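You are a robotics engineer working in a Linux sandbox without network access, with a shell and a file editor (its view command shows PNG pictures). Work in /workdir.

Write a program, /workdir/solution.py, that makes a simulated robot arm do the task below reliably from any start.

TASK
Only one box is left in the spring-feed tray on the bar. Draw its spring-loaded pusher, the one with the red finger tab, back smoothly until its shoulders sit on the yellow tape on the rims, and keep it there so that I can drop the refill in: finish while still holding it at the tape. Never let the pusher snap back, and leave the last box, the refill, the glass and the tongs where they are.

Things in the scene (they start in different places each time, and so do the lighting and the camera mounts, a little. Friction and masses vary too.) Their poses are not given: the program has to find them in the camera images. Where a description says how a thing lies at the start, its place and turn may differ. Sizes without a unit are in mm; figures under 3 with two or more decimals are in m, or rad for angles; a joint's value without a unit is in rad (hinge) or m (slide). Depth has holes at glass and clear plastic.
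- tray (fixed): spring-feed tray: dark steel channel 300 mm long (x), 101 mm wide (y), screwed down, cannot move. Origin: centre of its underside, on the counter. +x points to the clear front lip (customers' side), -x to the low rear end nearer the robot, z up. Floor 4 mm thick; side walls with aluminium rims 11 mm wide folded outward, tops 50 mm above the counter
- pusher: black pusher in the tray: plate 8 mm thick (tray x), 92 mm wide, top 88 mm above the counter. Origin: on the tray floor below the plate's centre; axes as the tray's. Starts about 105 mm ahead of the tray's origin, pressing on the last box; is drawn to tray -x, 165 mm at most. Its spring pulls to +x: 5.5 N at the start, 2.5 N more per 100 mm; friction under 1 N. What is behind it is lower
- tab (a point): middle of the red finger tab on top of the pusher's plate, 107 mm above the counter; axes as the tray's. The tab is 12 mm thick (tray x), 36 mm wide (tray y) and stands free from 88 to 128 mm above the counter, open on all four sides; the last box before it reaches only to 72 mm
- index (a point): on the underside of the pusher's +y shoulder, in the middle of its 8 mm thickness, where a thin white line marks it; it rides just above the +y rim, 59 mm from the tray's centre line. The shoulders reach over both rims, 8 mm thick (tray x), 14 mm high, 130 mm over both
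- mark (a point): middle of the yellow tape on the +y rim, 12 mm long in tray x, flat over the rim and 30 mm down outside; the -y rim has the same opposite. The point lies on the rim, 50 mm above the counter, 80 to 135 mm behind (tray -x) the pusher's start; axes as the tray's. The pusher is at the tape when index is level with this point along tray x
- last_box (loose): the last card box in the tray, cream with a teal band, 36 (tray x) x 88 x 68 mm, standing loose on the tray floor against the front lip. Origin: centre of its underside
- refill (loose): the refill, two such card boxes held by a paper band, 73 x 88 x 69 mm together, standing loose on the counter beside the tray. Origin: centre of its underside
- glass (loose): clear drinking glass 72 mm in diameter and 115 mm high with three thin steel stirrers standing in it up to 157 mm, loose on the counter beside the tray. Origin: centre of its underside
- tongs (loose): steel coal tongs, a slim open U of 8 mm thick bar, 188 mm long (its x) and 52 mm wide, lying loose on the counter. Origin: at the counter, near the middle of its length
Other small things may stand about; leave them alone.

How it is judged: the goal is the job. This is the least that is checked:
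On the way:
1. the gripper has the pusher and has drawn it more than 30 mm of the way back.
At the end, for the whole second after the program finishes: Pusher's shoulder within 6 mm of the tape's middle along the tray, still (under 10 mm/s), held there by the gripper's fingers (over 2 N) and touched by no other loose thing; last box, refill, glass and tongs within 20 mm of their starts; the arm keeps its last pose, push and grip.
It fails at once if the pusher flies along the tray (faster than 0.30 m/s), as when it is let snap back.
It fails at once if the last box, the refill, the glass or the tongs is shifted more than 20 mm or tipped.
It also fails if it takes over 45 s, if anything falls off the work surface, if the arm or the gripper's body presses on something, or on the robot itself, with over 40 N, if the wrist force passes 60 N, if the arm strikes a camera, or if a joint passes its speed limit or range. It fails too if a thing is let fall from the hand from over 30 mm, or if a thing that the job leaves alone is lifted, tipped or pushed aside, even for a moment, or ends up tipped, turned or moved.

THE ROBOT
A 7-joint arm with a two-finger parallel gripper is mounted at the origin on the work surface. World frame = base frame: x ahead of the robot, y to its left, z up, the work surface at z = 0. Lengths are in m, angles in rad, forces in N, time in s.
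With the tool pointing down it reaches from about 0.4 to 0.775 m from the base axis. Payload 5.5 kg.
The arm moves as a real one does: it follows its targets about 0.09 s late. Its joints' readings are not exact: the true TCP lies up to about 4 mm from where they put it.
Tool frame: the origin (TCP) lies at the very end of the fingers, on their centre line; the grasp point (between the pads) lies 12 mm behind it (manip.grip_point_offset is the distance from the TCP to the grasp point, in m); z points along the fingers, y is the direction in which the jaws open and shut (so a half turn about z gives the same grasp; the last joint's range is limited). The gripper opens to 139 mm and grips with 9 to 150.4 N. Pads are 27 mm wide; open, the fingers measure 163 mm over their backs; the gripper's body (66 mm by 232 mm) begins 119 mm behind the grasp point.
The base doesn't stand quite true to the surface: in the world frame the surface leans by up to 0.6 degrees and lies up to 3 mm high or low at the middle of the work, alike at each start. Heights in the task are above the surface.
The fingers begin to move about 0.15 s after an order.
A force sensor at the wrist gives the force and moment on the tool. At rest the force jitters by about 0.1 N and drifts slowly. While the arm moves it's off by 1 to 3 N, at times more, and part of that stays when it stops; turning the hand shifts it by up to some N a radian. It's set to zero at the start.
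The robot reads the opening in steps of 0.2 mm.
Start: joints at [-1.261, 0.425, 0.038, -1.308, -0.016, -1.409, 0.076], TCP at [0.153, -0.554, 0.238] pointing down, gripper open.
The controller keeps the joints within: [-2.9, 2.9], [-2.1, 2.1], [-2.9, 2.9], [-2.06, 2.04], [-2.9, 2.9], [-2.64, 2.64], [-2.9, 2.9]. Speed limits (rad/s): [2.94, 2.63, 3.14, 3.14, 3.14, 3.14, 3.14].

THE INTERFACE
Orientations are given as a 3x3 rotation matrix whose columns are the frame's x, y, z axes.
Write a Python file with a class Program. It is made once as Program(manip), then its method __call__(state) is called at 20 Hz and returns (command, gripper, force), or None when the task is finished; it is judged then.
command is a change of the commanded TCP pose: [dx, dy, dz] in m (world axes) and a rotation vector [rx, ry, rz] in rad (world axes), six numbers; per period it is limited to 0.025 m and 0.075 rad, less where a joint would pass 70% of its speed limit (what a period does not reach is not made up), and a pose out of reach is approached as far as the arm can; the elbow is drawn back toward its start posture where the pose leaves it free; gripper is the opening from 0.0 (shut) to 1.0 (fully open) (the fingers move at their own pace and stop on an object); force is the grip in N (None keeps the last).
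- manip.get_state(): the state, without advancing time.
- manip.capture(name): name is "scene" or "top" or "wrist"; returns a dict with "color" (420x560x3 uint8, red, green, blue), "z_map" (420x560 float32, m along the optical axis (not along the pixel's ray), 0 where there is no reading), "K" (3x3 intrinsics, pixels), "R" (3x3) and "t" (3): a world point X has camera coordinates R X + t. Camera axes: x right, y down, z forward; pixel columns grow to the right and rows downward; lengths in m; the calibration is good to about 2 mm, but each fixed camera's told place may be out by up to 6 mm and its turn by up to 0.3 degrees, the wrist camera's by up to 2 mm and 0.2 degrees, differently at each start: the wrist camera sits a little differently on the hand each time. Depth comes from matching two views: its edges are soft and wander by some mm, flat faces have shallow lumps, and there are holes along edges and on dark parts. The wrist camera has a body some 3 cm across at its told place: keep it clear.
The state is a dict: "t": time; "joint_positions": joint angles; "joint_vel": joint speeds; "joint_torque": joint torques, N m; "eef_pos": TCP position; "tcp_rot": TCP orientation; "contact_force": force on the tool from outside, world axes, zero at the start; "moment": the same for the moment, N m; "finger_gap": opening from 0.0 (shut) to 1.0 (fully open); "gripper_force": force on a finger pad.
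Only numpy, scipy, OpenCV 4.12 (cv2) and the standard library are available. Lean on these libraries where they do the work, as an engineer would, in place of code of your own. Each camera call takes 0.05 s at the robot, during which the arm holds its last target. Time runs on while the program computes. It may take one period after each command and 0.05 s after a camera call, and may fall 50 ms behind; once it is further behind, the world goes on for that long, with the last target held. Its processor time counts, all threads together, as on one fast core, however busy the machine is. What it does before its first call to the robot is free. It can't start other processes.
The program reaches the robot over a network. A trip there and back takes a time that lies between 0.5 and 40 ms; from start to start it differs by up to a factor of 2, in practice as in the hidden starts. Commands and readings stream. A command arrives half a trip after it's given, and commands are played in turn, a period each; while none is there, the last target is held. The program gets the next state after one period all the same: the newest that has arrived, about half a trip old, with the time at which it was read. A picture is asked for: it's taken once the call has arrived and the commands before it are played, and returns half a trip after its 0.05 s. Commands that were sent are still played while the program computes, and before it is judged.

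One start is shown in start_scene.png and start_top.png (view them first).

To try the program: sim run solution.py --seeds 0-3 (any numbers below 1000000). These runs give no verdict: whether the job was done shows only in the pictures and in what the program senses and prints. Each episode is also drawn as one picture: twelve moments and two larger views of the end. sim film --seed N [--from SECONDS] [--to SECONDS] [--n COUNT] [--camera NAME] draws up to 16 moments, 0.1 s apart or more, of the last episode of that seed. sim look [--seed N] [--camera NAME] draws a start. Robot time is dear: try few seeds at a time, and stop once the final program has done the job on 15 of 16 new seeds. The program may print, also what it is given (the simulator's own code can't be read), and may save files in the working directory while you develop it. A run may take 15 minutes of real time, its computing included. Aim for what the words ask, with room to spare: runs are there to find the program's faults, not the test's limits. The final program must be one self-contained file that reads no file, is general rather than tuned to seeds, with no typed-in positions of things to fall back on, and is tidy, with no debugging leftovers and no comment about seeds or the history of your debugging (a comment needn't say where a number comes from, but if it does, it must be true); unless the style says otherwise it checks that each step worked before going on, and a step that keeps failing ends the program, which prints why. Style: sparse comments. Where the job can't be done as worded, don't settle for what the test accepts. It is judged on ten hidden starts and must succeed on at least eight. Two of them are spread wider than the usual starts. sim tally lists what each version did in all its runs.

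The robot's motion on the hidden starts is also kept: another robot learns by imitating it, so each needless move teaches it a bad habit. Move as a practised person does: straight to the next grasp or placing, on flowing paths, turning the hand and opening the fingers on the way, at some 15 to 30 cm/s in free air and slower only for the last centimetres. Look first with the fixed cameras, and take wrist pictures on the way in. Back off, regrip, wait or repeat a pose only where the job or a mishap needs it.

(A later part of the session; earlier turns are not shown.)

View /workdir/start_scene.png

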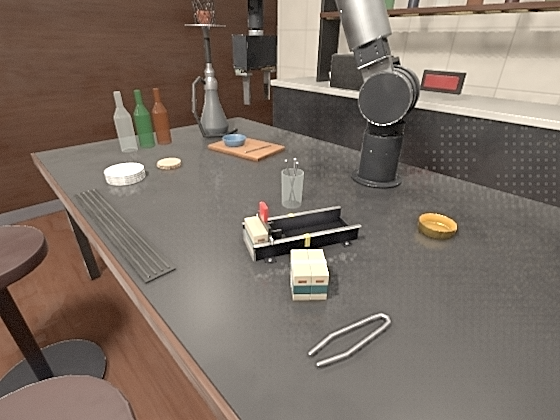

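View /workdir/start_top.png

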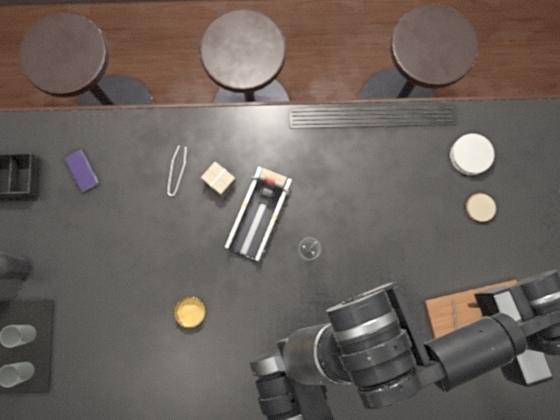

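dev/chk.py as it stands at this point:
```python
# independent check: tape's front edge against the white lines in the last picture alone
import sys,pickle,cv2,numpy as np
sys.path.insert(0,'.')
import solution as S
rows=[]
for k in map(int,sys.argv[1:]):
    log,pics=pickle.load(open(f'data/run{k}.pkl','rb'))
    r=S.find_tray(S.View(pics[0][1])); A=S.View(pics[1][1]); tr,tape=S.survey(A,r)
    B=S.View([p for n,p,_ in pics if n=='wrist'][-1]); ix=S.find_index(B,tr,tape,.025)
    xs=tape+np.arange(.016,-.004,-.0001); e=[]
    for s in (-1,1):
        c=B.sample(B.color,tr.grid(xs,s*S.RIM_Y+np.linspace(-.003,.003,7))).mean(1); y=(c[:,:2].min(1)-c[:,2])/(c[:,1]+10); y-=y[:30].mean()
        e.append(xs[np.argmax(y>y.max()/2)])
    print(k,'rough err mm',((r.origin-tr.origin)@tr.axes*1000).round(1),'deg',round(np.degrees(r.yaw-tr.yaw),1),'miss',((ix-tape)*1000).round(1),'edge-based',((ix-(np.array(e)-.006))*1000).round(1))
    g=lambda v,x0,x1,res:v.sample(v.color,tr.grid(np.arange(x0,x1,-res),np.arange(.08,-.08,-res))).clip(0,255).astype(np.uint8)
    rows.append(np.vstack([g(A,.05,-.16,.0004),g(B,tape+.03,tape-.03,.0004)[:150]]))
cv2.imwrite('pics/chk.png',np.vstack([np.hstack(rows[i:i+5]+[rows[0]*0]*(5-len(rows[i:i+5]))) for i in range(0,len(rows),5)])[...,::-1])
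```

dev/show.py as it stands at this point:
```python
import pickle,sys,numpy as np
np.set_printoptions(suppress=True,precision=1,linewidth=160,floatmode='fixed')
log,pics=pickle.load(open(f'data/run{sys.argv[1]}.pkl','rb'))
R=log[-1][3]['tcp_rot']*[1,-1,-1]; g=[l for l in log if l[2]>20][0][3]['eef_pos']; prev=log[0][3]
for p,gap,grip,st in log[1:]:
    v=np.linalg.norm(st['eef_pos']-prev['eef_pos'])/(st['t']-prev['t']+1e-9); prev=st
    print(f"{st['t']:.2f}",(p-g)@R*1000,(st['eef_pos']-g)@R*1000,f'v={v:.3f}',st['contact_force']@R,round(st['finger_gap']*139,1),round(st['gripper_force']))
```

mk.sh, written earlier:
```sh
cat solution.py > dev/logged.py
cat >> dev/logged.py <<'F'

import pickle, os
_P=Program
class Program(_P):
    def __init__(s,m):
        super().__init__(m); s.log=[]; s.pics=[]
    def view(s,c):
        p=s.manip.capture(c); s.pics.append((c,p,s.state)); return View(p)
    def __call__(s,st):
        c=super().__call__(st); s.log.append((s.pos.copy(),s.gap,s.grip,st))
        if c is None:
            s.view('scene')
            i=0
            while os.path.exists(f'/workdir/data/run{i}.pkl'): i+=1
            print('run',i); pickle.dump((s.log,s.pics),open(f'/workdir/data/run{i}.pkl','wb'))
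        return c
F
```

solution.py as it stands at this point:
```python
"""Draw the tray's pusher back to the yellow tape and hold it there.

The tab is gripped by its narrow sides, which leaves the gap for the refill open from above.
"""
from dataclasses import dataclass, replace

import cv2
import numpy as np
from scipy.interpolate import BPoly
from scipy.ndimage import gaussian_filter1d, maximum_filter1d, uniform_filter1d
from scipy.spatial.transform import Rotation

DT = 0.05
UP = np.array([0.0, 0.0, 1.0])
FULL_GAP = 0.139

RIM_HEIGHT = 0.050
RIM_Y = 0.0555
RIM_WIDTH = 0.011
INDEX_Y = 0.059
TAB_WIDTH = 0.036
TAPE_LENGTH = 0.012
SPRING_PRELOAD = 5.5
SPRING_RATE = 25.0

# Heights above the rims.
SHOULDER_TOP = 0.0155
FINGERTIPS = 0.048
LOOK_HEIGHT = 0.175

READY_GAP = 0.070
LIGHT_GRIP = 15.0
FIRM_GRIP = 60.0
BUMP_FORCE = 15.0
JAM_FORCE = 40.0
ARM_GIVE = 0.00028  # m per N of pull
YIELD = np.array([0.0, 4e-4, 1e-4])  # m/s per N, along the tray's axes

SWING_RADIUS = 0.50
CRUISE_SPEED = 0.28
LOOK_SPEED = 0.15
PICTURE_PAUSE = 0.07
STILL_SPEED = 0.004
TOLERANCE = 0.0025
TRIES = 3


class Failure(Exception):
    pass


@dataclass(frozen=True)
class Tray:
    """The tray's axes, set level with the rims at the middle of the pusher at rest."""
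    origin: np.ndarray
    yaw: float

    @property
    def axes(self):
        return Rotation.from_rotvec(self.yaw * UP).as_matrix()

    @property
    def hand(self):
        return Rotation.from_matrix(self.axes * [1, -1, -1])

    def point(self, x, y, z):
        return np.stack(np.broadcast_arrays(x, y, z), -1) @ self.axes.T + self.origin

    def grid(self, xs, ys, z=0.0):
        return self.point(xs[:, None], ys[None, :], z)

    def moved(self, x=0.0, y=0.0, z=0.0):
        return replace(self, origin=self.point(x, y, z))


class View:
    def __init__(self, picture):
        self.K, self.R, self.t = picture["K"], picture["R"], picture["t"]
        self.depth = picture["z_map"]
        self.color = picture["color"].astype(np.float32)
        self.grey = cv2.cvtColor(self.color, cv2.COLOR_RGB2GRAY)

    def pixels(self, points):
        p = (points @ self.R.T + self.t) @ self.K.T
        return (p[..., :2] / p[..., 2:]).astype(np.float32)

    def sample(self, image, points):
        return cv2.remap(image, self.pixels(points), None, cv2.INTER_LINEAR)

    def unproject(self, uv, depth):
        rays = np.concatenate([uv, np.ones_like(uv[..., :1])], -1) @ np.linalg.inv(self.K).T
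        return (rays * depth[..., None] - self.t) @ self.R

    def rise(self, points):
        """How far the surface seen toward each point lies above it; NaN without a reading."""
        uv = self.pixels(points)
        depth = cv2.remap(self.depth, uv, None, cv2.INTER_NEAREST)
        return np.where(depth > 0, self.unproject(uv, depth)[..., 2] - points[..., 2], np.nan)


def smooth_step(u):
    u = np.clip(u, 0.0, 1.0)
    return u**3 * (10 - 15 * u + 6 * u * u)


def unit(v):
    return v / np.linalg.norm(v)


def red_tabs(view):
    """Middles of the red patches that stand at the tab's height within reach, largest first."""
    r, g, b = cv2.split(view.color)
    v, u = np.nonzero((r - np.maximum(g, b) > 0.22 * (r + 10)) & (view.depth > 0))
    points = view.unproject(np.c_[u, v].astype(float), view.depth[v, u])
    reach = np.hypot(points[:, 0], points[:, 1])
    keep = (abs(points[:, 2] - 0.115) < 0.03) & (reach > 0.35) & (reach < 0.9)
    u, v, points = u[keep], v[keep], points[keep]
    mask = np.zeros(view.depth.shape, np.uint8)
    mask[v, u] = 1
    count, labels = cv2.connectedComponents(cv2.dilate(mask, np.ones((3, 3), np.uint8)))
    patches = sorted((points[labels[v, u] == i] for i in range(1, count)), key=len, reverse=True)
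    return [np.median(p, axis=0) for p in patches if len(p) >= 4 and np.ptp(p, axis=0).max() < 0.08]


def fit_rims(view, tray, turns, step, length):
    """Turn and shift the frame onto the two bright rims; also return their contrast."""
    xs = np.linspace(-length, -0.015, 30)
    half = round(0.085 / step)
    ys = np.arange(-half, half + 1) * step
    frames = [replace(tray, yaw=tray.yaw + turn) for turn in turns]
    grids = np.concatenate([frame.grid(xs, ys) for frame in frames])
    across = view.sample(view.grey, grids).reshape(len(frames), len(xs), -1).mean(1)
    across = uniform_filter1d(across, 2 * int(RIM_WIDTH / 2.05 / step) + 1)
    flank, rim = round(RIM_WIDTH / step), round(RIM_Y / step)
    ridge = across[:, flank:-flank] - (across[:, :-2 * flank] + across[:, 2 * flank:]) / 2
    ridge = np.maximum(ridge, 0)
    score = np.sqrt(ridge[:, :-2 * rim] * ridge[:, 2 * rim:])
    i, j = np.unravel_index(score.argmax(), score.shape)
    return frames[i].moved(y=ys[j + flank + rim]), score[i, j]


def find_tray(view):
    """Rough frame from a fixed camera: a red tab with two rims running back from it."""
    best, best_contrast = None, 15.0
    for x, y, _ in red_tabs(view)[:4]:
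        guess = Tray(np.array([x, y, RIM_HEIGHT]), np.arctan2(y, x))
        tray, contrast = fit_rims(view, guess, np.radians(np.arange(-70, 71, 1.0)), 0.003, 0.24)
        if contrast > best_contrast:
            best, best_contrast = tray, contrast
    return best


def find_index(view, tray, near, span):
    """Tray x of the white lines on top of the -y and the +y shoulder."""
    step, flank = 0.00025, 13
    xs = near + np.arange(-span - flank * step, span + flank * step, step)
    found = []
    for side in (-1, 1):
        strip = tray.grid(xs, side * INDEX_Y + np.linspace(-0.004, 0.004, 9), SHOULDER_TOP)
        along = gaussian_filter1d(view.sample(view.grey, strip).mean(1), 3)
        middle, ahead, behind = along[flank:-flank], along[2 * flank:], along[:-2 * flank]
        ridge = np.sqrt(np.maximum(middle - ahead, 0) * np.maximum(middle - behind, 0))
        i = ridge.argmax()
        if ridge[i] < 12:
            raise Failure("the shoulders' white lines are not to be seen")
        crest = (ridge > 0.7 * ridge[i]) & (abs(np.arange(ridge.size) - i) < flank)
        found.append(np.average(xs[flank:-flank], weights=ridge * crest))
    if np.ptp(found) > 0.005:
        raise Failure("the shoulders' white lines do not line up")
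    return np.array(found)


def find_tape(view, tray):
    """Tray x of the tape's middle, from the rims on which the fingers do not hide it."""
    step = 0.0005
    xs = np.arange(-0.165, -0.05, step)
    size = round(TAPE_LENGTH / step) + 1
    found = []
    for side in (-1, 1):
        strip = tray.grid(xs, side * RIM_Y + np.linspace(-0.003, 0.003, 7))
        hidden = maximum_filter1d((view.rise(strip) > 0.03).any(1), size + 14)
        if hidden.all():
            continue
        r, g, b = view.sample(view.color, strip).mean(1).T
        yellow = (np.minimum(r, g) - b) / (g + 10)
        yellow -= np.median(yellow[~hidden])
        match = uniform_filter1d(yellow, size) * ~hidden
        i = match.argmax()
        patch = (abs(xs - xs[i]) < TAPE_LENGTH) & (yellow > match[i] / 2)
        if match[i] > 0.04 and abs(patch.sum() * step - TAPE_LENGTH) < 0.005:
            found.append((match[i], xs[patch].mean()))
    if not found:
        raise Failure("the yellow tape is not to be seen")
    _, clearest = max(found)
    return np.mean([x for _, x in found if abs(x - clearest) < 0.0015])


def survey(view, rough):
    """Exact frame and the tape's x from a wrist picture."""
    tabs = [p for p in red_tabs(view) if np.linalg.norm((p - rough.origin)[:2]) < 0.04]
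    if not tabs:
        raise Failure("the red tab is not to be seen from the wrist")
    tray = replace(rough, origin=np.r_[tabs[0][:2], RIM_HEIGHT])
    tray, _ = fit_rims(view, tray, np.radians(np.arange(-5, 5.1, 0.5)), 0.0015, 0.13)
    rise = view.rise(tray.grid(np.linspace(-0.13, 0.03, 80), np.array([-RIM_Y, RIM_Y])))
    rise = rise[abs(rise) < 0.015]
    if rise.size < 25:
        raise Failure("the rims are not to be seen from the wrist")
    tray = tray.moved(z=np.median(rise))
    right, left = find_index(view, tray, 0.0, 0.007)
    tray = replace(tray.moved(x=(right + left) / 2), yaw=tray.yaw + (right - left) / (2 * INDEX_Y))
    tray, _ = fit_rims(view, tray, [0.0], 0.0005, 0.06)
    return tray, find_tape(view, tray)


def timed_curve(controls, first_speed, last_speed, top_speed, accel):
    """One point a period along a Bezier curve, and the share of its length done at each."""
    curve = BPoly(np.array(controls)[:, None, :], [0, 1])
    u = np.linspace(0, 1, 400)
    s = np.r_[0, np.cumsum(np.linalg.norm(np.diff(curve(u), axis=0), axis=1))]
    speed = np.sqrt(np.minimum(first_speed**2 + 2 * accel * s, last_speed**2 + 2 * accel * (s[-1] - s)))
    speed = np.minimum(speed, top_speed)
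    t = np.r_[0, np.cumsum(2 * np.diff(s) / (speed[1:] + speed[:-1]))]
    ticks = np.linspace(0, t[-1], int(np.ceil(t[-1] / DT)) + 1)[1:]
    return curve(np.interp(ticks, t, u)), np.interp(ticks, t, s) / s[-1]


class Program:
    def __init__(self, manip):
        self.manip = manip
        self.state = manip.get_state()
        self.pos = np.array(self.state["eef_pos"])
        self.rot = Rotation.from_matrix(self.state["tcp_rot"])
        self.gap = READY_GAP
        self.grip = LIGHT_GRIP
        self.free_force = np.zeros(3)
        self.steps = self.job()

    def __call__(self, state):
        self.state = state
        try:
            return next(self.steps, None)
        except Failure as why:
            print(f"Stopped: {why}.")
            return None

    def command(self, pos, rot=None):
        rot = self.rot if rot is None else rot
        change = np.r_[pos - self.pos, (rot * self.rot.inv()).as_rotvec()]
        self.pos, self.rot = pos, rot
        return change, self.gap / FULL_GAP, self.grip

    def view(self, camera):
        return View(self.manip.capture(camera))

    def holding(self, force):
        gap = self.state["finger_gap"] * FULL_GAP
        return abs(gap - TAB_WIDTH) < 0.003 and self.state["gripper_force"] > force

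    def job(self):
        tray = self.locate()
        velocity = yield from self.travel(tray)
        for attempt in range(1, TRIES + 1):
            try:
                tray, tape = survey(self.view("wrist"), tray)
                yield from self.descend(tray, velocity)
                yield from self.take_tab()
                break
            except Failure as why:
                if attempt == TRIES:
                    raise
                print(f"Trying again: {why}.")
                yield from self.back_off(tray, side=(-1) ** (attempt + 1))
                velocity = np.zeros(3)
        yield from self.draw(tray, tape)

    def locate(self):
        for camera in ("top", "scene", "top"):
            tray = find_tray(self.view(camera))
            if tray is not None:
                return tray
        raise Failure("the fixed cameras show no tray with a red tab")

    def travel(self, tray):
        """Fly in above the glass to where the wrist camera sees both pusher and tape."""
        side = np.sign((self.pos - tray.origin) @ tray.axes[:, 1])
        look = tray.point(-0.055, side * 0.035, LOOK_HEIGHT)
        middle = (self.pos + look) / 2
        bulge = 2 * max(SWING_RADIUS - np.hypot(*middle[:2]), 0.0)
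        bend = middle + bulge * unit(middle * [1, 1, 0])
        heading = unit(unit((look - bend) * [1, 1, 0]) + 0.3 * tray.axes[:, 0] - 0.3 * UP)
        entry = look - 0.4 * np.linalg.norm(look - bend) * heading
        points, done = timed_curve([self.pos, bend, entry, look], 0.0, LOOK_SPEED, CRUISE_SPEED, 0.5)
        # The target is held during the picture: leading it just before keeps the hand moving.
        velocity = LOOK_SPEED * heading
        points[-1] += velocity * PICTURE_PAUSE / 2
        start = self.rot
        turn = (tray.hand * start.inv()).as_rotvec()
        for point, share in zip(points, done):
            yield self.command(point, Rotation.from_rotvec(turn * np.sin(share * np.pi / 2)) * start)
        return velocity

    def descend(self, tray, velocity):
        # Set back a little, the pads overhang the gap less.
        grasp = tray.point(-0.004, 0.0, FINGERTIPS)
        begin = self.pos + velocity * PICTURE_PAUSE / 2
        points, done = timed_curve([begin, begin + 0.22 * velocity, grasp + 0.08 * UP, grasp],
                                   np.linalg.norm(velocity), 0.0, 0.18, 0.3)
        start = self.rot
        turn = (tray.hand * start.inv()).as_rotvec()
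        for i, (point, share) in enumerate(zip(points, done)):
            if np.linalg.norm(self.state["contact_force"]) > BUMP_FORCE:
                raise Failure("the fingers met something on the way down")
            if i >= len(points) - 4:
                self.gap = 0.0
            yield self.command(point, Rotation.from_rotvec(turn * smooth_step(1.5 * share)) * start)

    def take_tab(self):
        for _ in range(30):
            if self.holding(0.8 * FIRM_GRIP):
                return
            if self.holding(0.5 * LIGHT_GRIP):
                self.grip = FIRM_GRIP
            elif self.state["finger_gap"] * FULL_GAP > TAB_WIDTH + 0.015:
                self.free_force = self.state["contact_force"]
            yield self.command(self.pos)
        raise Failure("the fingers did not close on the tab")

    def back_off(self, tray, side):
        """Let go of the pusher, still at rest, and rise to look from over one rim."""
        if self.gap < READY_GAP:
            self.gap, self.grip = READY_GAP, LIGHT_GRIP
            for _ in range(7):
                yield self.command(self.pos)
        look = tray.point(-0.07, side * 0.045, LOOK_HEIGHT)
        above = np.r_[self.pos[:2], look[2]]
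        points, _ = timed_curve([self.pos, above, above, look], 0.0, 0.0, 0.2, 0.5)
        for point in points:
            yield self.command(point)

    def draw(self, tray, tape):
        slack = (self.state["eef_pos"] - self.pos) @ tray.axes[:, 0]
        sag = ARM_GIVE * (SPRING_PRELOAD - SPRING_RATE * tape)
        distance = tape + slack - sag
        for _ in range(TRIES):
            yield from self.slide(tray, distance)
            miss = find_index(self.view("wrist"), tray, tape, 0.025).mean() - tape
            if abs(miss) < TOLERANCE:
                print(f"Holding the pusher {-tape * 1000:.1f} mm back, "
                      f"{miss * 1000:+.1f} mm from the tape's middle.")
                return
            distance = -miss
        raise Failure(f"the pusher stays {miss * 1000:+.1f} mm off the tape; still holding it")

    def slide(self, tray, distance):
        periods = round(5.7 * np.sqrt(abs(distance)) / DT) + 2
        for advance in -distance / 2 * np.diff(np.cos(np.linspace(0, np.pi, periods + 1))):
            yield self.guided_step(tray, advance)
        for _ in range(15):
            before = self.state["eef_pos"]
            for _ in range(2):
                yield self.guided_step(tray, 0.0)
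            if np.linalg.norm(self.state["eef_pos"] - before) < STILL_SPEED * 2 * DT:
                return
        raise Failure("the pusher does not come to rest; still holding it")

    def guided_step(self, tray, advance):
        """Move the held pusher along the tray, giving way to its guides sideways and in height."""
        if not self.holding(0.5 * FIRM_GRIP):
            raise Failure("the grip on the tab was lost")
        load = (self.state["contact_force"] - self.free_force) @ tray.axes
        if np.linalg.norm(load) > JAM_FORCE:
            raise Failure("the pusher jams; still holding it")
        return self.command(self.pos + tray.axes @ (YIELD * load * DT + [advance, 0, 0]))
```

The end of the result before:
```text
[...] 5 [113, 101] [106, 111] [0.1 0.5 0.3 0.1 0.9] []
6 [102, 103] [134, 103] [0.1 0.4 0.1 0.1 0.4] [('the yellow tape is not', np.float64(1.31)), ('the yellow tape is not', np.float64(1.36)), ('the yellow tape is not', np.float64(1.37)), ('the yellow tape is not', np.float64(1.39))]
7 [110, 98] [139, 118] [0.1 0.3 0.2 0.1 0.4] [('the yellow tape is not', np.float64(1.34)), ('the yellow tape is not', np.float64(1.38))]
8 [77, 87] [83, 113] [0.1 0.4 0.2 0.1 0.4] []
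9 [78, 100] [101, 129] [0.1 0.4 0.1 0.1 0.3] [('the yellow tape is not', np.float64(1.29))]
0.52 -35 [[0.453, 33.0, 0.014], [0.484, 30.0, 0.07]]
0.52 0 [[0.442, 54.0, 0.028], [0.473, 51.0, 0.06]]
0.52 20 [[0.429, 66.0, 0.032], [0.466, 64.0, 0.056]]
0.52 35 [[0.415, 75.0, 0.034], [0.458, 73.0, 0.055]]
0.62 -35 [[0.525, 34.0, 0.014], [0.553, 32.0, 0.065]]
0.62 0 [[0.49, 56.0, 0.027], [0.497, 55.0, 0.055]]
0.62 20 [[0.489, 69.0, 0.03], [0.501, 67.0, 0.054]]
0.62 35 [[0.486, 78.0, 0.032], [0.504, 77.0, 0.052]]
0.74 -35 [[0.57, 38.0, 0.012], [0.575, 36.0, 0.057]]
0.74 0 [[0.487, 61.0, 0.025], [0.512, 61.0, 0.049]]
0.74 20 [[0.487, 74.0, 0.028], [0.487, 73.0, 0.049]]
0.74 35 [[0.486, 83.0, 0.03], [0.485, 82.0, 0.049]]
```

```bash
cd /workdir; python3 - <<'E'
s=open('solution.py').read()
a=s.index("        rot = self.rot if rot is None"); b=s.index("    def view(self")
s=s[:a]+'''        turn = np.zeros(3) if rot is None else (rot * self.rot.inv()).as_rotvec()
        turn *= MAX_TURN / max(np.linalg.norm(turn), MAX_TURN)
        change = np.r_[pos - self.pos, turn]
        self.pos, self.rot = pos, Rotation.from_rotvec(turn) * self.rot
        return change, self.gap / FULL_GAP, self.grip

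'''+s[b:]
s=s.replace("DT = 0.05\n","DT = 0.05\nMAX_TURN = 0.07\n")
open('solution.py','w').write(s)
E
sh dev/mk.sh; cp dev/logged.py dev/faults.py; cat >> dev/faults.py <<'E'
_s=survey; _n=[0]; ARM_GIVE=0.0009
def survey(v,r):
    _n[0]+=1; t,tp=_s(v,r); print(t.origin.round(4),round(np.degrees(t.yaw),2),round(tp,4))
    if _n[0]==1: raise Failure('injected: no tape')
    return (t.moved(z=0.04) if _n[0]==2 else t),tp
E
sim run dev/faults.py --seeds 11-11; python3 dev/chk.py 10; python3 dev/show.py 10 | tail -75 | awk 'NR%3==0'
```

```text
seed 11: ran (15.32 s)
  peaks (forces smoothed over 0.04 s; joint_speed as a share of its limit): {'wrist_N': 19.02, 'joint_speed': 0.16}
  printed:
    [ 0.5455 -0.1405  0.0499] -22.96 -0.1269
    Trying again: injected: no tape.
    [ 0.5438 -0.1412  0.0502] -22.95 -0.1265
    Trying again: the fingers did not close on the tab.
    [ 0.5438 -0.1417  0.0499] -22.97 -0.1269
    Holding the pusher 126.9 mm back, +0.5 mm from the tape's middle.
    done at 12.7917
    run 10
seed 11 drawn, picture: /workdir/pics/film_20_11.png
1 run
10 rough err mm [-4.9 -5.2  0.1] deg 0.1 miss [-0.6 -0.4] edge-based [ 0.2 -0.7]
10.18 [-23.4  -1.1   0.2] [-12.1  -0.1   0.1] v=0.057 [6.9 4.7 3.1] 35.8 60
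10.33 [-35.2  -0.9   0.3] [-22.1  -0.1   0.2] v=0.072 [7.3 3.6 0.4] 35.8 60
10.48 [-48.5  -0.7   0.5] [-34.1  -0.1   0.4] v=0.084 [ 7.9  3.2 -0.8] 35.8 60
10.63 [-62.6  -0.5   0.5] [-47.5  -0.2   0.5] v=0.092 [ 7.8  1.9 -2.0] 35.8 60
10.78 [-77.0  -0.5   0.6] [-61.7  -0.2   0.6] v=0.096 [ 7.2  0.4 -4.4] 35.8 60
10.93 [-90.9  -0.4   0.7] [-76.0  -0.3   0.8] v=0.095 [ 8.7  0.7 -5.1] 35.8 60
11.08 [-103.8   -0.4    0.7] [-89.8  -0.4   0.9] v=0.090 [ 8.1 -0.5 -5.2] 35.8 60
11.23 [-115.0   -0.5    0.7] [-102.4   -0.5    1.0] v=0.081 [ 8.9 -0.9 -5.6] 35.8 60
11.38 [-124.0   -0.5    0.7] [-113.4   -0.5    1.1] v=0.068 [ 8.5 -0.9 -5.6] 35.8 60
11.53 [-130.4   -0.6    0.7] [-122.1   -0.6    1.2] v=0.053 [ 9.0 -0.9 -6.3] 35.8 60
11.68 [-134.0   -0.6    0.6] [-128.2   -0.6    1.2] v=0.035 [ 9.6 -0.7 -5.7] 35.8 60
11.83 [-134.7   -0.7    0.6] [-131.4   -0.6    1.3] v=0.015 [ 9.7 -0.7 -4.3] 35.8 60
11.98 [-134.7   -0.7    0.5] [-132.0   -0.6    1.3] v=0.001 [ 9.6 -0.4 -7.2] 35.8 60
12.19 [-133.7   -0.7    0.4] [-132.2   -0.6    1.3] v=0.001 [  9.5  -0.3 -12.9] 35.8 60
12.34 [-131.4   -0.7    0.3] [-131.4   -0.6    1.3] v=0.013 [ 7.9 -0.3 -6.0] 35.8 60
12.49 [-129.8   -0.8    0.2] [-128.5   -0.6    1.2] v=0.020 [ 8.5 -2.5 -1.1] 35.8 60
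12.64 [-129.7   -0.9    0.3] [-126.8   -0.6    1.2] v=0.007 [ 8.3 -1.2  1.7] 35.8 60
12.79 [-129.7   -0.9    0.3] [-126.6   -0.6    1.2] v=0.001 [ 9.2  0.9 -3.3] 35.8 60
13.00 [-129.7   -0.9    0.3] [-126.6   -0.6    1.2] v=0.001 [ 8.9  0.8 -3.5] 35.8 60
13.15 [-129.7   -0.9    0.3] [-126.6   -0.6    1.2] v=0.000 [ 8.5  0.9 -2.3] 35.8 60
13.30 [-129.7   -0.9    0.3] [-126.6   -0.6    1.2] v=0.000 [ 8.7  0.9 -3.0] 35.8 60
13.45 [-129.7   -0.9    0.3] [-126.6   -0.6    1.2] v=0.000 [ 8.6  1.1 -2.9] 35.8 60
13.60 [-129.7   -0.9    0.3] [-126.6   -0.6    1.2] v=0.001 [ 8.6  1.0 -2.8] 35.8 60
13.75 [-129.7   -0.9    0.3] [-126.6   -0.6    1.2] v=0.000 [ 8.7  0.9 -2.9] 35.8 60
13.90 [-129.7   -0.9    0.3] [-126.6   -0.6    1.2] v=0.001 [ 8.7  1.0 -2.9] 35.8 60
```

```bash
cd /workdir; sed -n '1,50p;108,330p' solution.py; sim run solution.py --seeds 100-107 | grep -v drawn
```

```text
"""Draw the tray's pusher back to the yellow tape and hold it there.

The tab is gripped by its narrow sides, which leaves the gap for the refill open from above.
"""
from dataclasses import dataclass, replace

import cv2
import numpy as np
from scipy.interpolate import BPoly
from scipy.ndimage import gaussian_filter1d, maximum_filter1d, uniform_filter1d
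from scipy.spatial.transform import Rotation

DT = 0.05
MAX_TURN = 0.07
UP = np.array([0.0, 0.0, 1.0])
FULL_GAP = 0.139

RIM_HEIGHT = 0.050
RIM_Y = 0.0555
RIM_WIDTH = 0.011
INDEX_Y = 0.059
TAB_WIDTH = 0.036
TAPE_LENGTH = 0.012
SPRING_PRELOAD = 5.5
SPRING_RATE = 25.0

# Heights above the rims.
SHOULDER_TOP = 0.0155
FINGERTIPS = 0.048
LOOK_HEIGHT = 0.175

READY_GAP = 0.070
LIGHT_GRIP = 15.0
FIRM_GRIP = 60.0
BUMP_FORCE = 15.0
JAM_FORCE = 40.0
ARM_GIVE = 0.00028  # m per N of pull
YIELD = np.array([0.0, 4e-4, 1e-4])  # m/s per N, along the tray's axes

SWING_RADIUS = 0.50
CRUISE_SPEED = 0.28
LOOK_SPEED = 0.15
PICTURE_PAUSE = 0.07
STILL_SPEED = 0.004
TOLERANCE = 0.0025
TRIES = 3


class Failure(Exception):
    pass
    return v / np.linalg.norm(v)


def red_tabs(view):
    """Middles of the red patches that stand at the tab's height within reach, largest first."""
    r, g, b = cv2.split(view.color)
    v, u = np.nonzero((r - np.maximum(g, b) > 0.22 * (r + 10)) & (view.depth > 0))
    points = view.unproject(np.c_[u, v].astype(float), view.depth[v, u])
    reach = np.hypot(points[:, 0], points[:, 1])
    keep = (abs(points[:, 2] - 0.115) < 0.03) & (reach > 0.35) & (reach < 0.9)
    u, v, points = u[keep], v[keep], points[keep]
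    mask = np.zeros(view.depth.shape, np.uint8)
    mask[v, u] = 1
    count, labels = cv2.connectedComponents(cv2.dilate(mask, np.ones((3, 3), np.uint8)))
    patches = sorted((points[labels[v, u] == i] for i in range(1, count)), key=len, reverse=True)
    return [np.median(p, axis=0) for p in patches if len(p) >= 4 and np.ptp(p, axis=0).max() < 0.08]


def fit_rims(view, tray, turns, step, length):
    """Turn and shift the frame onto the two bright rims; also return their contrast."""
    xs = np.linspace(-length, -0.015, 30)
    half = round(0.085 / step)
    ys = np.arange(-half, half + 1) * step
    frames = [replace(tray, yaw=tray.yaw + turn) for turn in turns]
    grids = np.concatenate([frame.grid(xs, ys) for frame in frames])
    across = view.sample(view.grey, grids).reshape(len(frames), len(xs), -1).mean(1)
    across = uniform_filter1d(across, 2 * int(RIM_WIDTH / 2.05 / step) + 1)
    flank, rim = round(RIM_WIDTH / step), round(RIM_Y / step)
    ridge = across[:, flank:-flank] - (across[:, :-2 * flank] + across[:, 2 * flank:]) / 2
    ridge = np.maximum(ridge, 0)
    score = np.sqrt(ridge[:, :-2 * rim] * ridge[:, 2 * rim:])
    i, j = np.unravel_index(score.argmax(), score.shape)
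    return frames[i].moved(y=ys[j + flank + rim]), score[i, j]


def find_tray(view):
    """Rough frame from a fixed camera: a red tab with two rims running back from it."""
    best, best_contrast = None, 15.0
    for x, y, _ in red_tabs(view)[:4]:
        guess = Tray(np.array([x, y, RIM_HEIGHT]), np.arctan2(y, x))
        tray, contrast = fit_rims(view, guess, np.radians(np.arange(-70, 71, 1.0)), 0.003, 0.24)
        if contrast > best_contrast:
            best, best_contrast = tray, contrast
    return best


def find_index(view, tray, near, span):
    """Tray x of the white lines on top of the -y and the +y shoulder."""
    step, flank = 0.00025, 13
    xs = near + np.arange(-span - flank * step, span + flank * step, step)
    found = []
    for side in (-1, 1):
        strip = tray.grid(xs, side * INDEX_Y + np.linspace(-0.004, 0.004, 9), SHOULDER_TOP)
        along = gaussian_filter1d(view.sample(view.grey, strip).mean(1), 3)
        middle, ahead, behind = along[flank:-flank], along[2 * flank:], along[:-2 * flank]
        ridge = np.sqrt(np.maximum(middle - ahead, 0) * np.maximum(middle - behind, 0))
        i = ridge.argmax()
        if ridge[i] < 12:
            raise Failure("the shoulders' white lines are not to be seen")
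        crest = (ridge > 0.7 * ridge[i]) & (abs(np.arange(ridge.size) - i) < flank)
        found.append(np.average(xs[flank:-flank], weights=ridge * crest))
    if np.ptp(found) > 0.005:
        raise Failure("the shoulders' white lines do not line up")
    return np.array(found)


def find_tape(view, tray):
    """Tray x of the tape's middle, from the rims on which the fingers do not hide it."""
    step = 0.0005
    xs = np.arange(-0.165, -0.05, step)
    size = round(TAPE_LENGTH / step) + 1
    found = []
    for side in (-1, 1):
        strip = tray.grid(xs, side * RIM_Y + np.linspace(-0.003, 0.003, 7))
        hidden = maximum_filter1d((view.rise(strip) > 0.03).any(1), size + 14)
        if hidden.all():
            continue
        r, g, b = view.sample(view.color, strip).mean(1).T
        yellow = (np.minimum(r, g) - b) / (g + 10)
        yellow -= np.median(yellow[~hidden])
        match = uniform_filter1d(yellow, size) * ~hidden
        i = match.argmax()
        patch = (abs(xs - xs[i]) < TAPE_LENGTH) & (yellow > match[i] / 2)
        if match[i] > 0.04 and abs(patch.sum() * step - TAPE_LENGTH) < 0.005:
            found.append((match[i], xs[patch].mean()))
    if not found:
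        raise Failure("the yellow tape is not to be seen")
    _, clearest = max(found)
    return np.mean([x for _, x in found if abs(x - clearest) < 0.0015])


def survey(view, rough):
    """Exact frame and the tape's x from a wrist picture."""
    tabs = [p for p in red_tabs(view) if np.linalg.norm((p - rough.origin)[:2]) < 0.04]
    if not tabs:
        raise Failure("the red tab is not to be seen from the wrist")
    tray = replace(rough, origin=np.r_[tabs[0][:2], RIM_HEIGHT])
    tray, _ = fit_rims(view, tray, np.radians(np.arange(-5, 5.1, 0.5)), 0.0015, 0.13)
    rise = view.rise(tray.grid(np.linspace(-0.13, 0.03, 80), np.array([-RIM_Y, RIM_Y])))
    rise = rise[abs(rise) < 0.015]
    if rise.size < 25:
        raise Failure("the rims are not to be seen from the wrist")
    tray = tray.moved(z=np.median(rise))
    right, left = find_index(view, tray, 0.0, 0.007)
    tray = replace(tray.moved(x=(right + left) / 2), yaw=tray.yaw + (right - left) / (2 * INDEX_Y))
    tray, _ = fit_rims(view, tray, [0.0], 0.0005, 0.06)
    return tray, find_tape(view, tray)


def timed_curve(controls, first_speed, last_speed, top_speed, accel):
    """One point a period along a Bezier curve, and the share of its length done at each."""
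    curve = BPoly(np.array(controls)[:, None, :], [0, 1])
    u = np.linspace(0, 1, 400)
    s = np.r_[0, np.cumsum(np.linalg.norm(np.diff(curve(u), axis=0), axis=1))]
    speed = np.sqrt(np.minimum(first_speed**2 + 2 * accel * s, last_speed**2 + 2 * accel * (s[-1] - s)))
    speed = np.minimum(speed, top_speed)
    t = np.r_[0, np.cumsum(2 * np.diff(s) / (speed[1:] + speed[:-1]))]
    ticks = np.linspace(0, t[-1], int(np.ceil(t[-1] / DT)) + 1)[1:]
    return curve(np.interp(ticks, t, u)), np.interp(ticks, t, s) / s[-1]


class Program:
    def __init__(self, manip):
        self.manip = manip
        self.state = manip.get_state()
        self.pos = np.array(self.state["eef_pos"])
        self.rot = Rotation.from_matrix(self.state["tcp_rot"])
        self.gap = READY_GAP
        self.grip = LIGHT_GRIP
        self.free_force = np.zeros(3)
        self.steps = self.job()

    def __call__(self, state):
        self.state = state
        try:
            return next(self.steps, None)
        except Failure as why:
            print(f"Stopped: {why}.")
            return None

    def command(self, pos, rot=None):
        turn = np.zeros(3) if rot is None else (rot * self.rot.inv()).as_rotvec()
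        turn *= MAX_TURN / max(np.linalg.norm(turn), MAX_TURN)
        change = np.r_[pos - self.pos, turn]
        self.pos, self.rot = pos, Rotation.from_rotvec(turn) * self.rot
        return change, self.gap / FULL_GAP, self.grip

    def view(self, camera):
        return View(self.manip.capture(camera))

    def holding(self, force):
        gap = self.state["finger_gap"] * FULL_GAP
        return abs(gap - TAB_WIDTH) < 0.003 and self.state["gripper_force"] > force

    def job(self):
        tray = self.locate()
        velocity = yield from self.travel(tray)
        for attempt in range(1, TRIES + 1):
            try:
                tray, tape = survey(self.view("wrist"), tray)
                yield from self.descend(tray, velocity)
                yield from self.take_tab()
                break
            except Failure as why:
                if attempt == TRIES:
                    raise
                print(f"Trying again: {why}.")
                yield from self.back_off(tray, side=(-1) ** (attempt + 1))
                velocity = np.zeros(3)
        yield from self.draw(tray, tape)

    def locate(self):
        for camera in ("top", "scene", "top"):
            tray = find_tray(self.view(camera))
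            if tray is not None:
                return tray
        raise Failure("the fixed cameras show no tray with a red tab")

    def travel(self, tray):
        """Fly in above the glass to where the wrist camera sees both pusher and tape."""
        side = np.sign((self.pos - tray.origin) @ tray.axes[:, 1])
        look = tray.point(-0.055, side * 0.035, LOOK_HEIGHT)
        middle = (self.pos + look) / 2
        bulge = 2 * max(SWING_RADIUS - np.hypot(*middle[:2]), 0.0)
        bend = middle + bulge * unit(middle * [1, 1, 0])
        heading = unit(unit((look - bend) * [1, 1, 0]) + 0.3 * tray.axes[:, 0] - 0.3 * UP)
        entry = look - 0.4 * np.linalg.norm(look - bend) * heading
        points, done = timed_curve([self.pos, bend, entry, look], 0.0, LOOK_SPEED, CRUISE_SPEED, 0.5)
        # The target is held during the picture: leading it just before keeps the hand moving.
        velocity = LOOK_SPEED * heading
        points[-1] += velocity * PICTURE_PAUSE / 2
        start = self.rot
        turn = (tray.hand * start.inv()).as_rotvec()
        for point, share in zip(points, done):
            yield self.command(point, Rotation.from_rotvec(turn * np.sin(share * np.pi / 2)) * start)
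        return velocity

    def descend(self, tray, velocity):
        # Set back a little, the pads overhang the gap less.
        grasp = tray.point(-0.004, 0.0, FINGERTIPS)
        begin = self.pos + velocity * PICTURE_PAUSE / 2
        points, done = timed_curve([begin, begin + 0.22 * velocity, grasp + 0.08 * UP, grasp],
                                   np.linalg.norm(velocity), 0.0, 0.18, 0.3)
        start = self.rot
        turn = (tray.hand * start.inv()).as_rotvec()
        for i, (point, share) in enumerate(zip(points, done)):
            if np.linalg.norm(self.state["contact_force"]) > BUMP_FORCE:
                raise Failure("the fingers met something on the way down")
            if i >= len(points) - 4:
                self.gap = 0.0
            yield self.command(point, Rotation.from_rotvec(turn * smooth_step(1.5 * share)) * start)

    def take_tab(self):
        for _ in range(30):
            if self.holding(0.8 * FIRM_GRIP):
                return
            if self.holding(0.5 * LIGHT_GRIP):
                self.grip = FIRM_GRIP
            elif self.state["finger_gap"] * FULL_GAP > TAB_WIDTH + 0.015:
                self.free_force = self.state["contact_force"]
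            yield self.command(self.pos)
        raise Failure("the fingers did not close on the tab")

seed 100: ran (7.43 s)
  peaks (forces smoothed over 0.04 s; joint_speed as a share of its limit): {'wrist_N': 14.13, 'joint_speed': 0.15}
  printed:
    Holding the pusher 81.1 mm back, -1.9 mm from the tape's middle.
seed 101: ran (7.92 s)
  peaks (forces smoothed over 0.04 s; joint_speed as a share of its limit): {'wrist_N': 16.18, 'joint_speed': 0.14}
  printed:
    Holding the pusher 119.1 mm back, -0.4 mm from the tape's middle.
seed 102: ran (7.83 s)
  peaks (forces smoothed over 0.04 s; joint_speed as a share of its limit): {'wrist_N': 14.6, 'joint_speed': 0.16}
  printed:
    Holding the pusher 97.2 mm back, -0.5 mm from the tape's middle.
seed 103: ran (7.32 s)
  peaks (forces smoothed over 0.04 s; joint_speed as a share of its limit): {'wrist_N': 15.16, 'joint_speed': 0.17}
  printed:
    Holding the pusher 88.0 mm back, +0.1 mm from the tape's middle.
seed 104: ran (7.99 s)
  peaks (forces smoothed over 0.04 s; joint_speed as a share of its limit): {'wrist_N': 14.63, 'joint_speed': 0.16}
  printed:
    Holding the pusher 114.5 mm back, -0.6 mm from the tape's middle.
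seed 105: ran (8.44 s)
  peaks (forces smoothed over 0.04 s; joint_speed as a share of its limit): {'wrist_N': 13.78, 'joint_speed': 0.16}
  printed:
    Holding the pusher 113.7 mm back, -1.6 mm from the tape's middle.
seed 106: ran (7.47 s)
  peaks (forces smoothed over 0.04 s; joint_speed as a share of its limit): {'wrist_N': 15.14, 'joint_speed': 0.15}
  printed:
    Holding the pusher 81.9 mm back, -0.1 mm from the tape's middle.
seed 107: ran (7.87 s)
  peaks (forces smoothed over 0.04 s; joint_speed as a share of its limit): {'wrist_N': 16.07, 'joint_speed': 0.16}
  printed:
    Holding the pusher 108.1 mm back, -0.9 mm from the tape's middle.
8 run
```

```bash
cd /workdir; sim run solution.py --seeds 108-115 | grep -v drawn; sim tally; python3 - <<'E'
import cv2,glob,numpy as np
ims=[]
for s in range(100,116):
    im=cv2.imread(glob.glob(f'pics/film_*_{s}.png')[0]); w=cv2.resize(im[675+110:675+320,170:470],None,fx=1.7,fy=1.7,interpolation=cv2.INTER_CUBIC)
    cv2.putText(w,str(s),(5,25),0,0.8,(0,255,255),2); ims.append(w)
cv2.imwrite('pics/ends.png',np.vstack([np.hstack(ims[i:i+4]) for i in range(0,16,4)]))
ims=[]
for s in range(100,116):
    im=cv2.imread(glob.glob(f'pics/film_*_{s}.png')[0]); ims.append(np.hstack([im[:225,:300],im[450:675,900:]]))
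cv2.imwrite('pics/ba.png',np.vstack([np.hstack(ims[i:i+4]) for i in range(0,16,4)]))
E
```

View /workdir/pics/ends.png

View /workdir/pics/ba.png

```text
seed 108: ran (8.14 s)
  peaks (forces smoothed over 0.04 s; joint_speed as a share of its limit): {'wrist_N': 14.66, 'joint_speed': 0.15}
  printed:
    Holding the pusher 122.2 mm back, -1.0 mm from the tape's middle.
seed 109: ran (8.07 s)
  peaks (forces smoothed over 0.04 s; joint_speed as a share of its limit): {'wrist_N': 19.46, 'joint_speed': 0.17}
  printed:
    Holding the pusher 102.4 mm back, -1.2 mm from the tape's middle.
seed 110: ran (7.62 s)
  peaks (forces smoothed over 0.04 s; joint_speed as a share of its limit): {'wrist_N': 16.39, 'joint_speed': 0.15}
  printed:
    Holding the pusher 121.7 mm back, -0.4 mm from the tape's middle.
seed 111: ran (7.32 s)
  peaks (forces smoothed over 0.04 s; joint_speed as a share of its limit): {'wrist_N': 16.36, 'joint_speed': 0.17}
  printed:
    Holding the pusher 93.1 mm back, -0.7 mm from the tape's middle.
seed 112: ran (8.34 s)
  peaks (forces smoothed over 0.04 s; joint_speed as a share of its limit): {'wrist_N': 14.95, 'joint_speed': 0.16}
  printed:
    Holding the pusher 131.0 mm back, -0.7 mm from the tape's middle.
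seed 113: ran (7.87 s)
  peaks (forces smoothed over 0.04 s; joint_speed as a share of its limit): {'wrist_N': 15.39, 'joint_speed': 0.16}
  printed:
    Holding the pusher 109.2 mm back, -0.7 mm from the tape's middle.
seed 114: ran (7.58 s)
  peaks (forces smoothed over 0.04 s; joint_speed as a share of its limit): {'wrist_N': 16.09, 'joint_speed': 0.17}
  printed:
    Holding the pusher 101.7 mm back, -0.6 mm from the tape's middle.
seed 115: ran (8.14 s)
  peaks (forces smoothed over 0.04 s; joint_speed as a share of its limit): {'wrist_N': 16.58, 'joint_speed': 0.15}
  printed:
    Holding the pusher 136.0 mm back, -1.2 mm from the tape's middle.
8 run
version 1, dev/cap.py: 8 runs, on seeds 0-7; peak wrist force 0 N, highest fall 0 mm, largest shift of a thing to be left alone 0 mm
version 2, dev/ex.py: 1 runs, on seeds 0; peak wrist force 28 N, highest fall 0 mm, largest shift of a thing to be left alone 0 mm
version 3, dev/logged.py: 2 runs, on seeds 1-2; peak wrist force 17 N, highest fall 0 mm, largest shift of a thing to be left alone 0 mm
version 4, dev/logged.py: 4 runs, on seeds 3-6; peak wrist force 16 N, highest fall 0 mm, largest shift of a thing to be left alone 0 mm
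version 5, dev/logged.py: 4 runs, on seeds 7-10; peak wrist force 15 N, highest fall 0 mm, largest shift of a thing to be left alone 0 mm
version 6, dev/faults.py: 1 runs, on seeds 11; peak wrist force 19 N, highest fall 0 mm, largest shift of a thing to be left alone 0 mm
version 7, solution.py as it stands: 16 runs, on seeds 100-115; peak wrist force 20 N, highest fall 0 mm, largest shift of a thing to be left alone 0 mm
```

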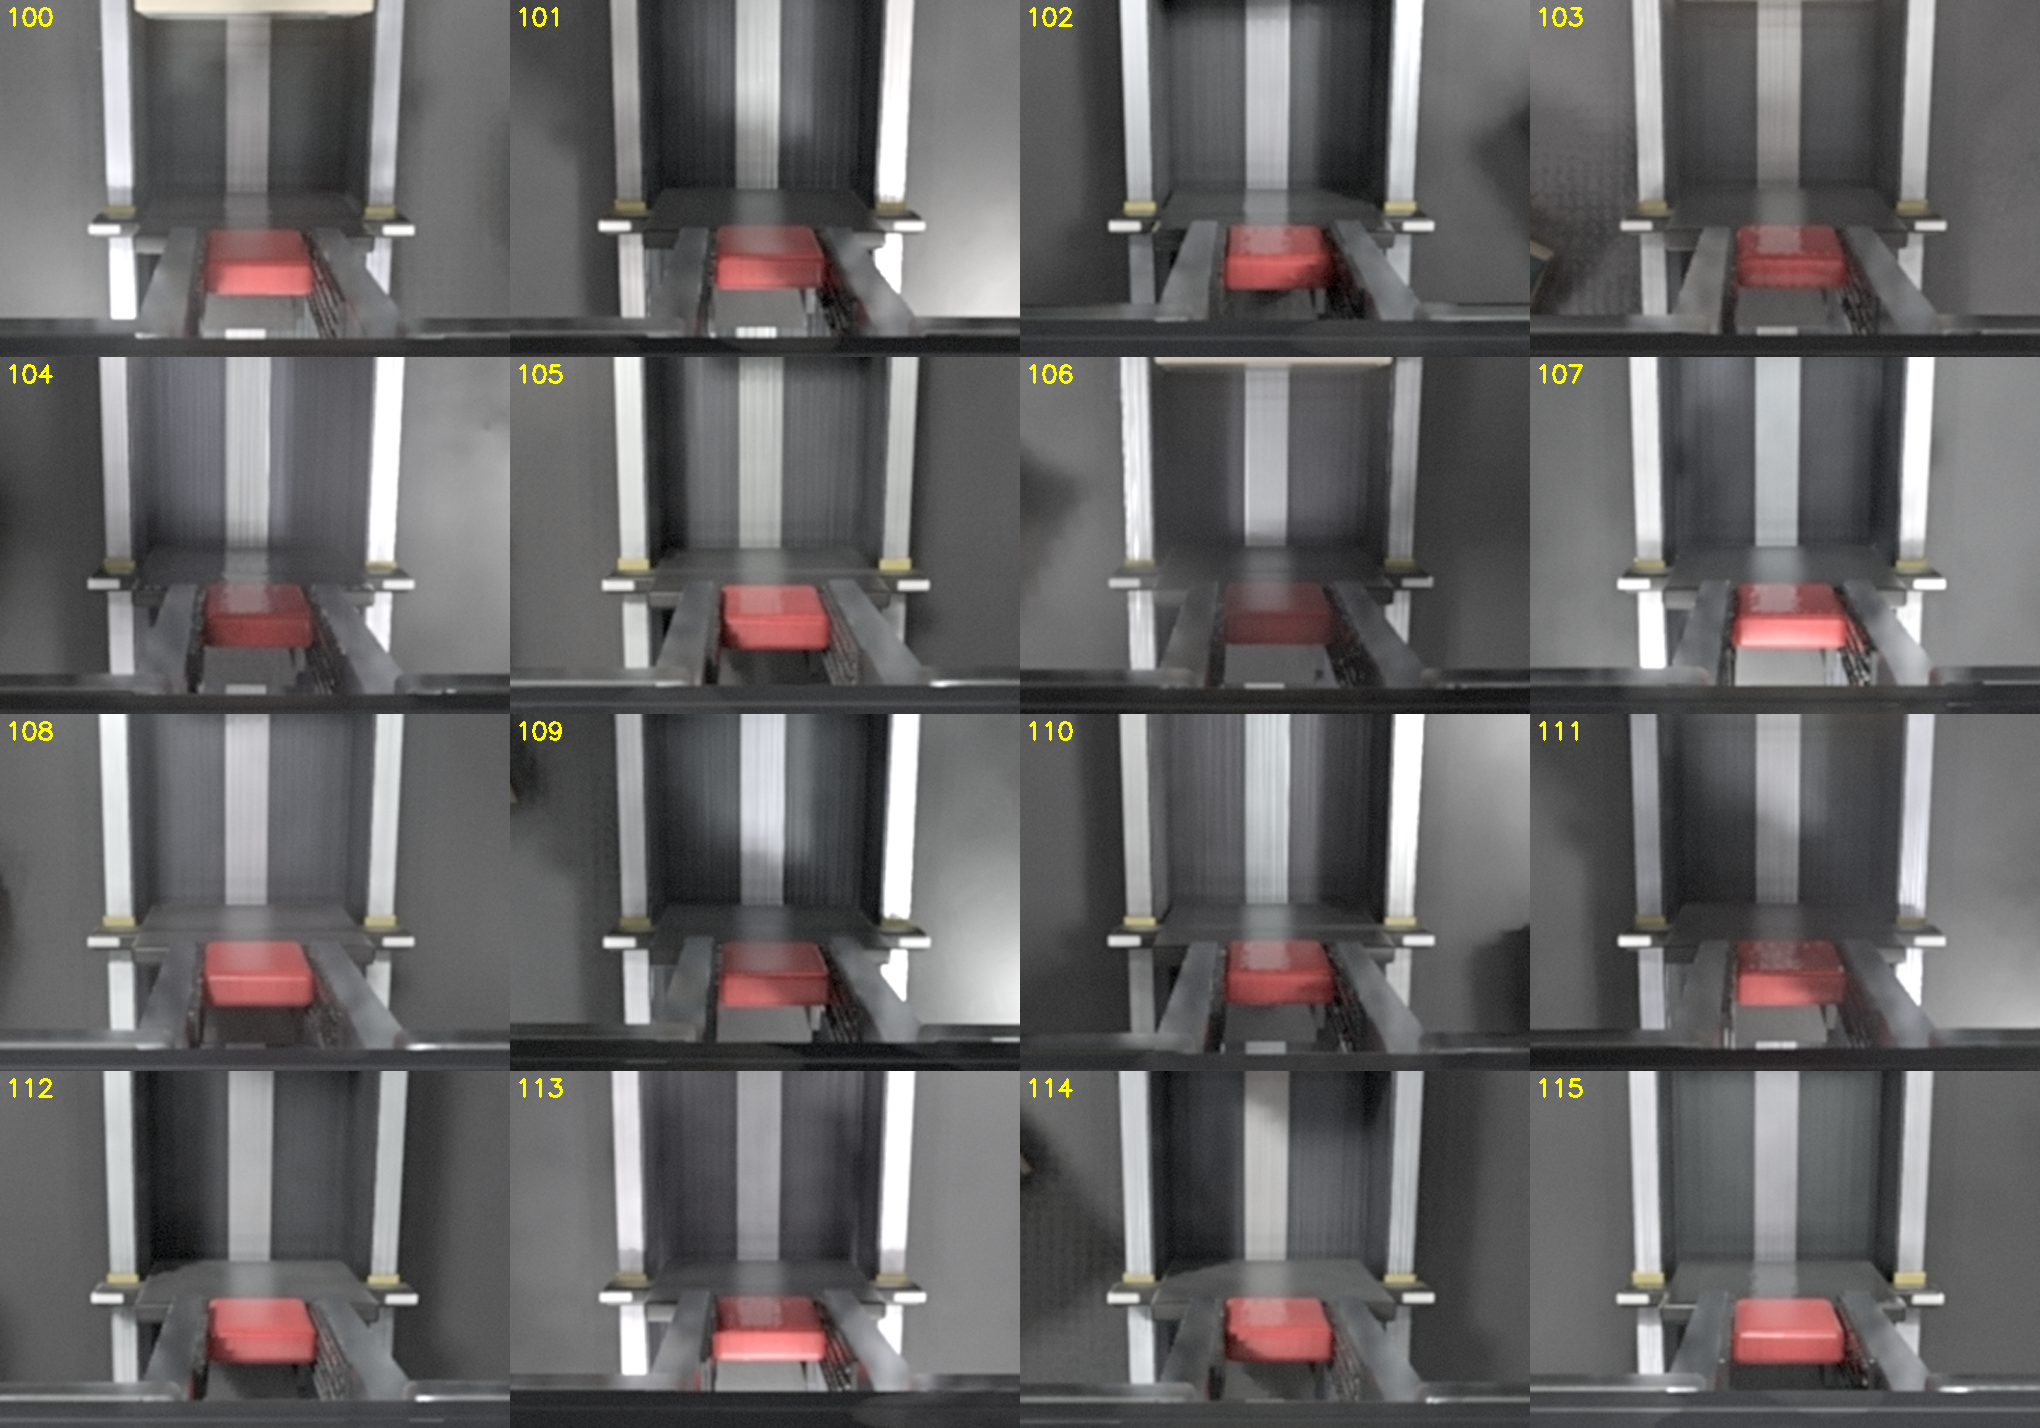

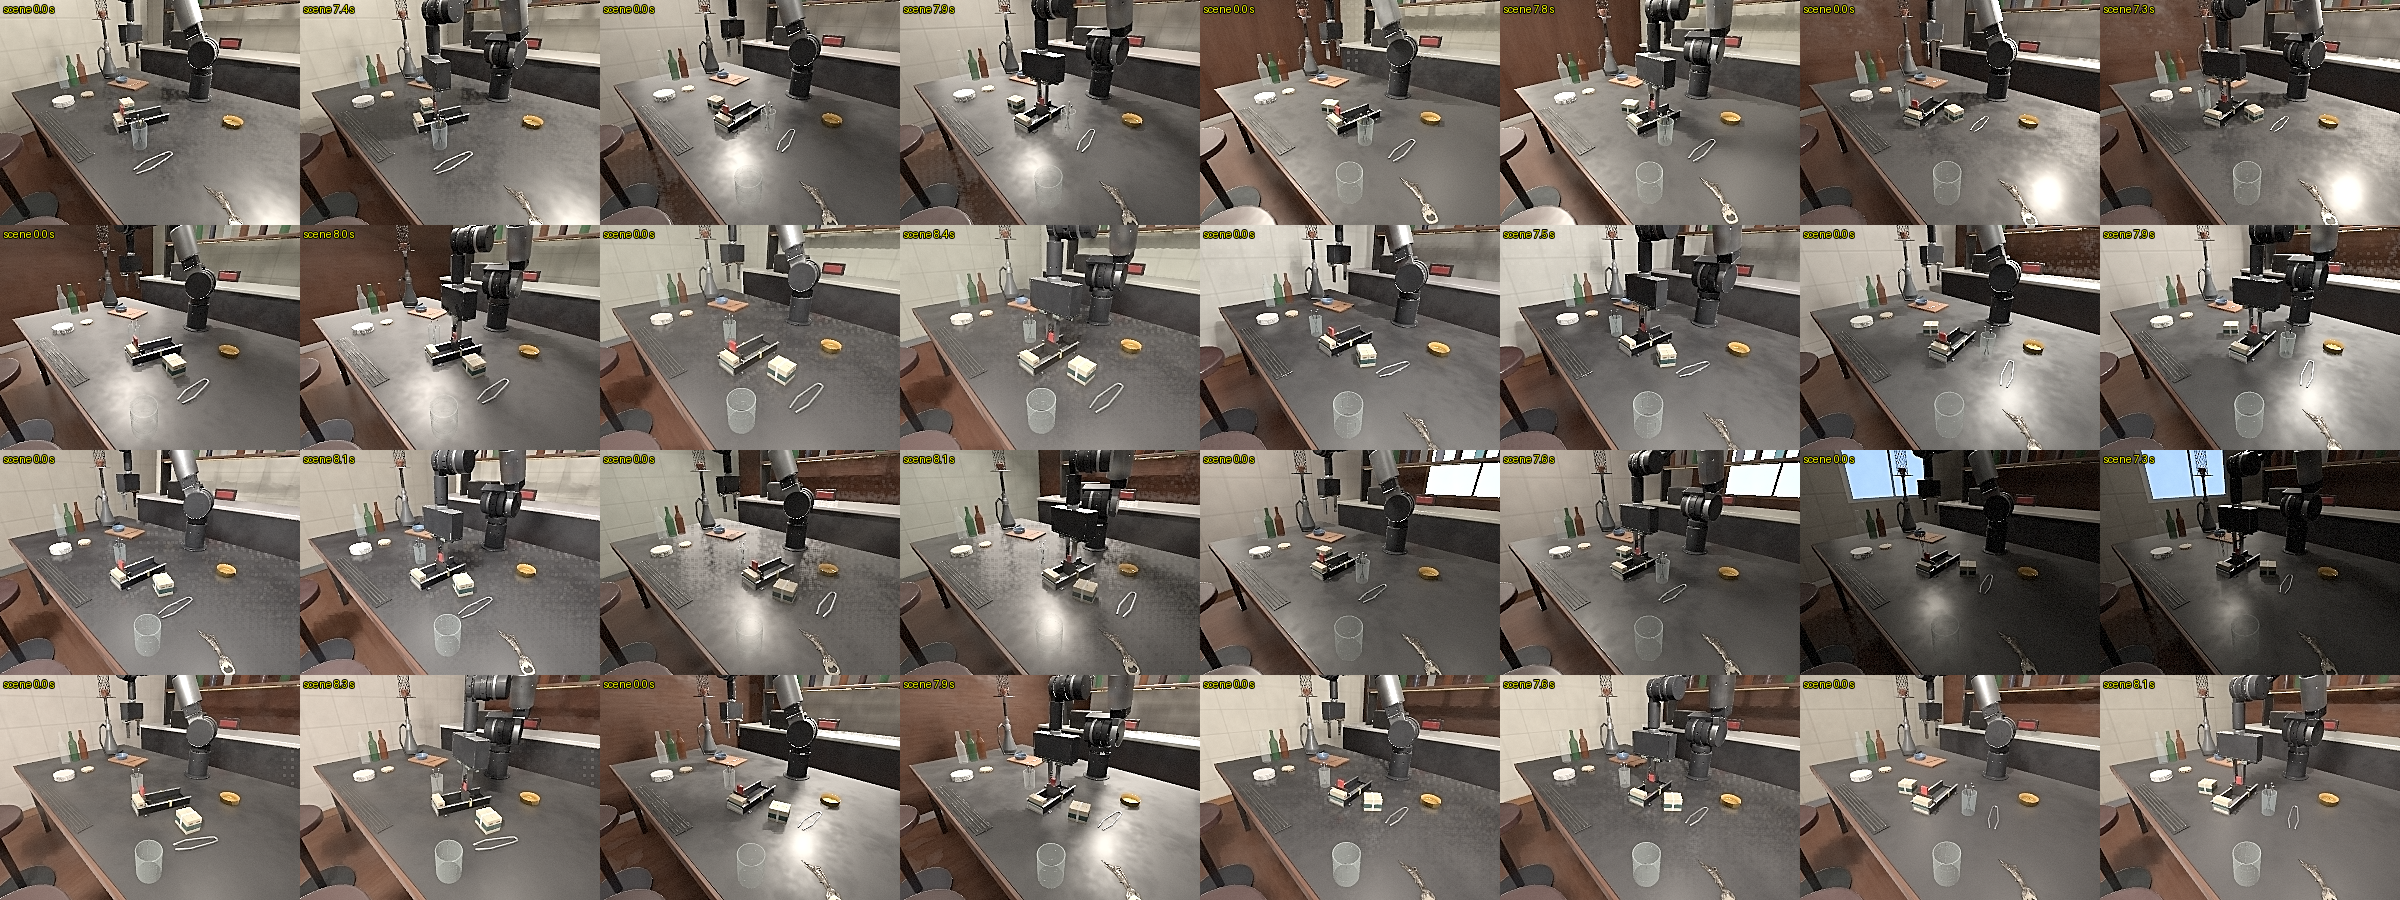

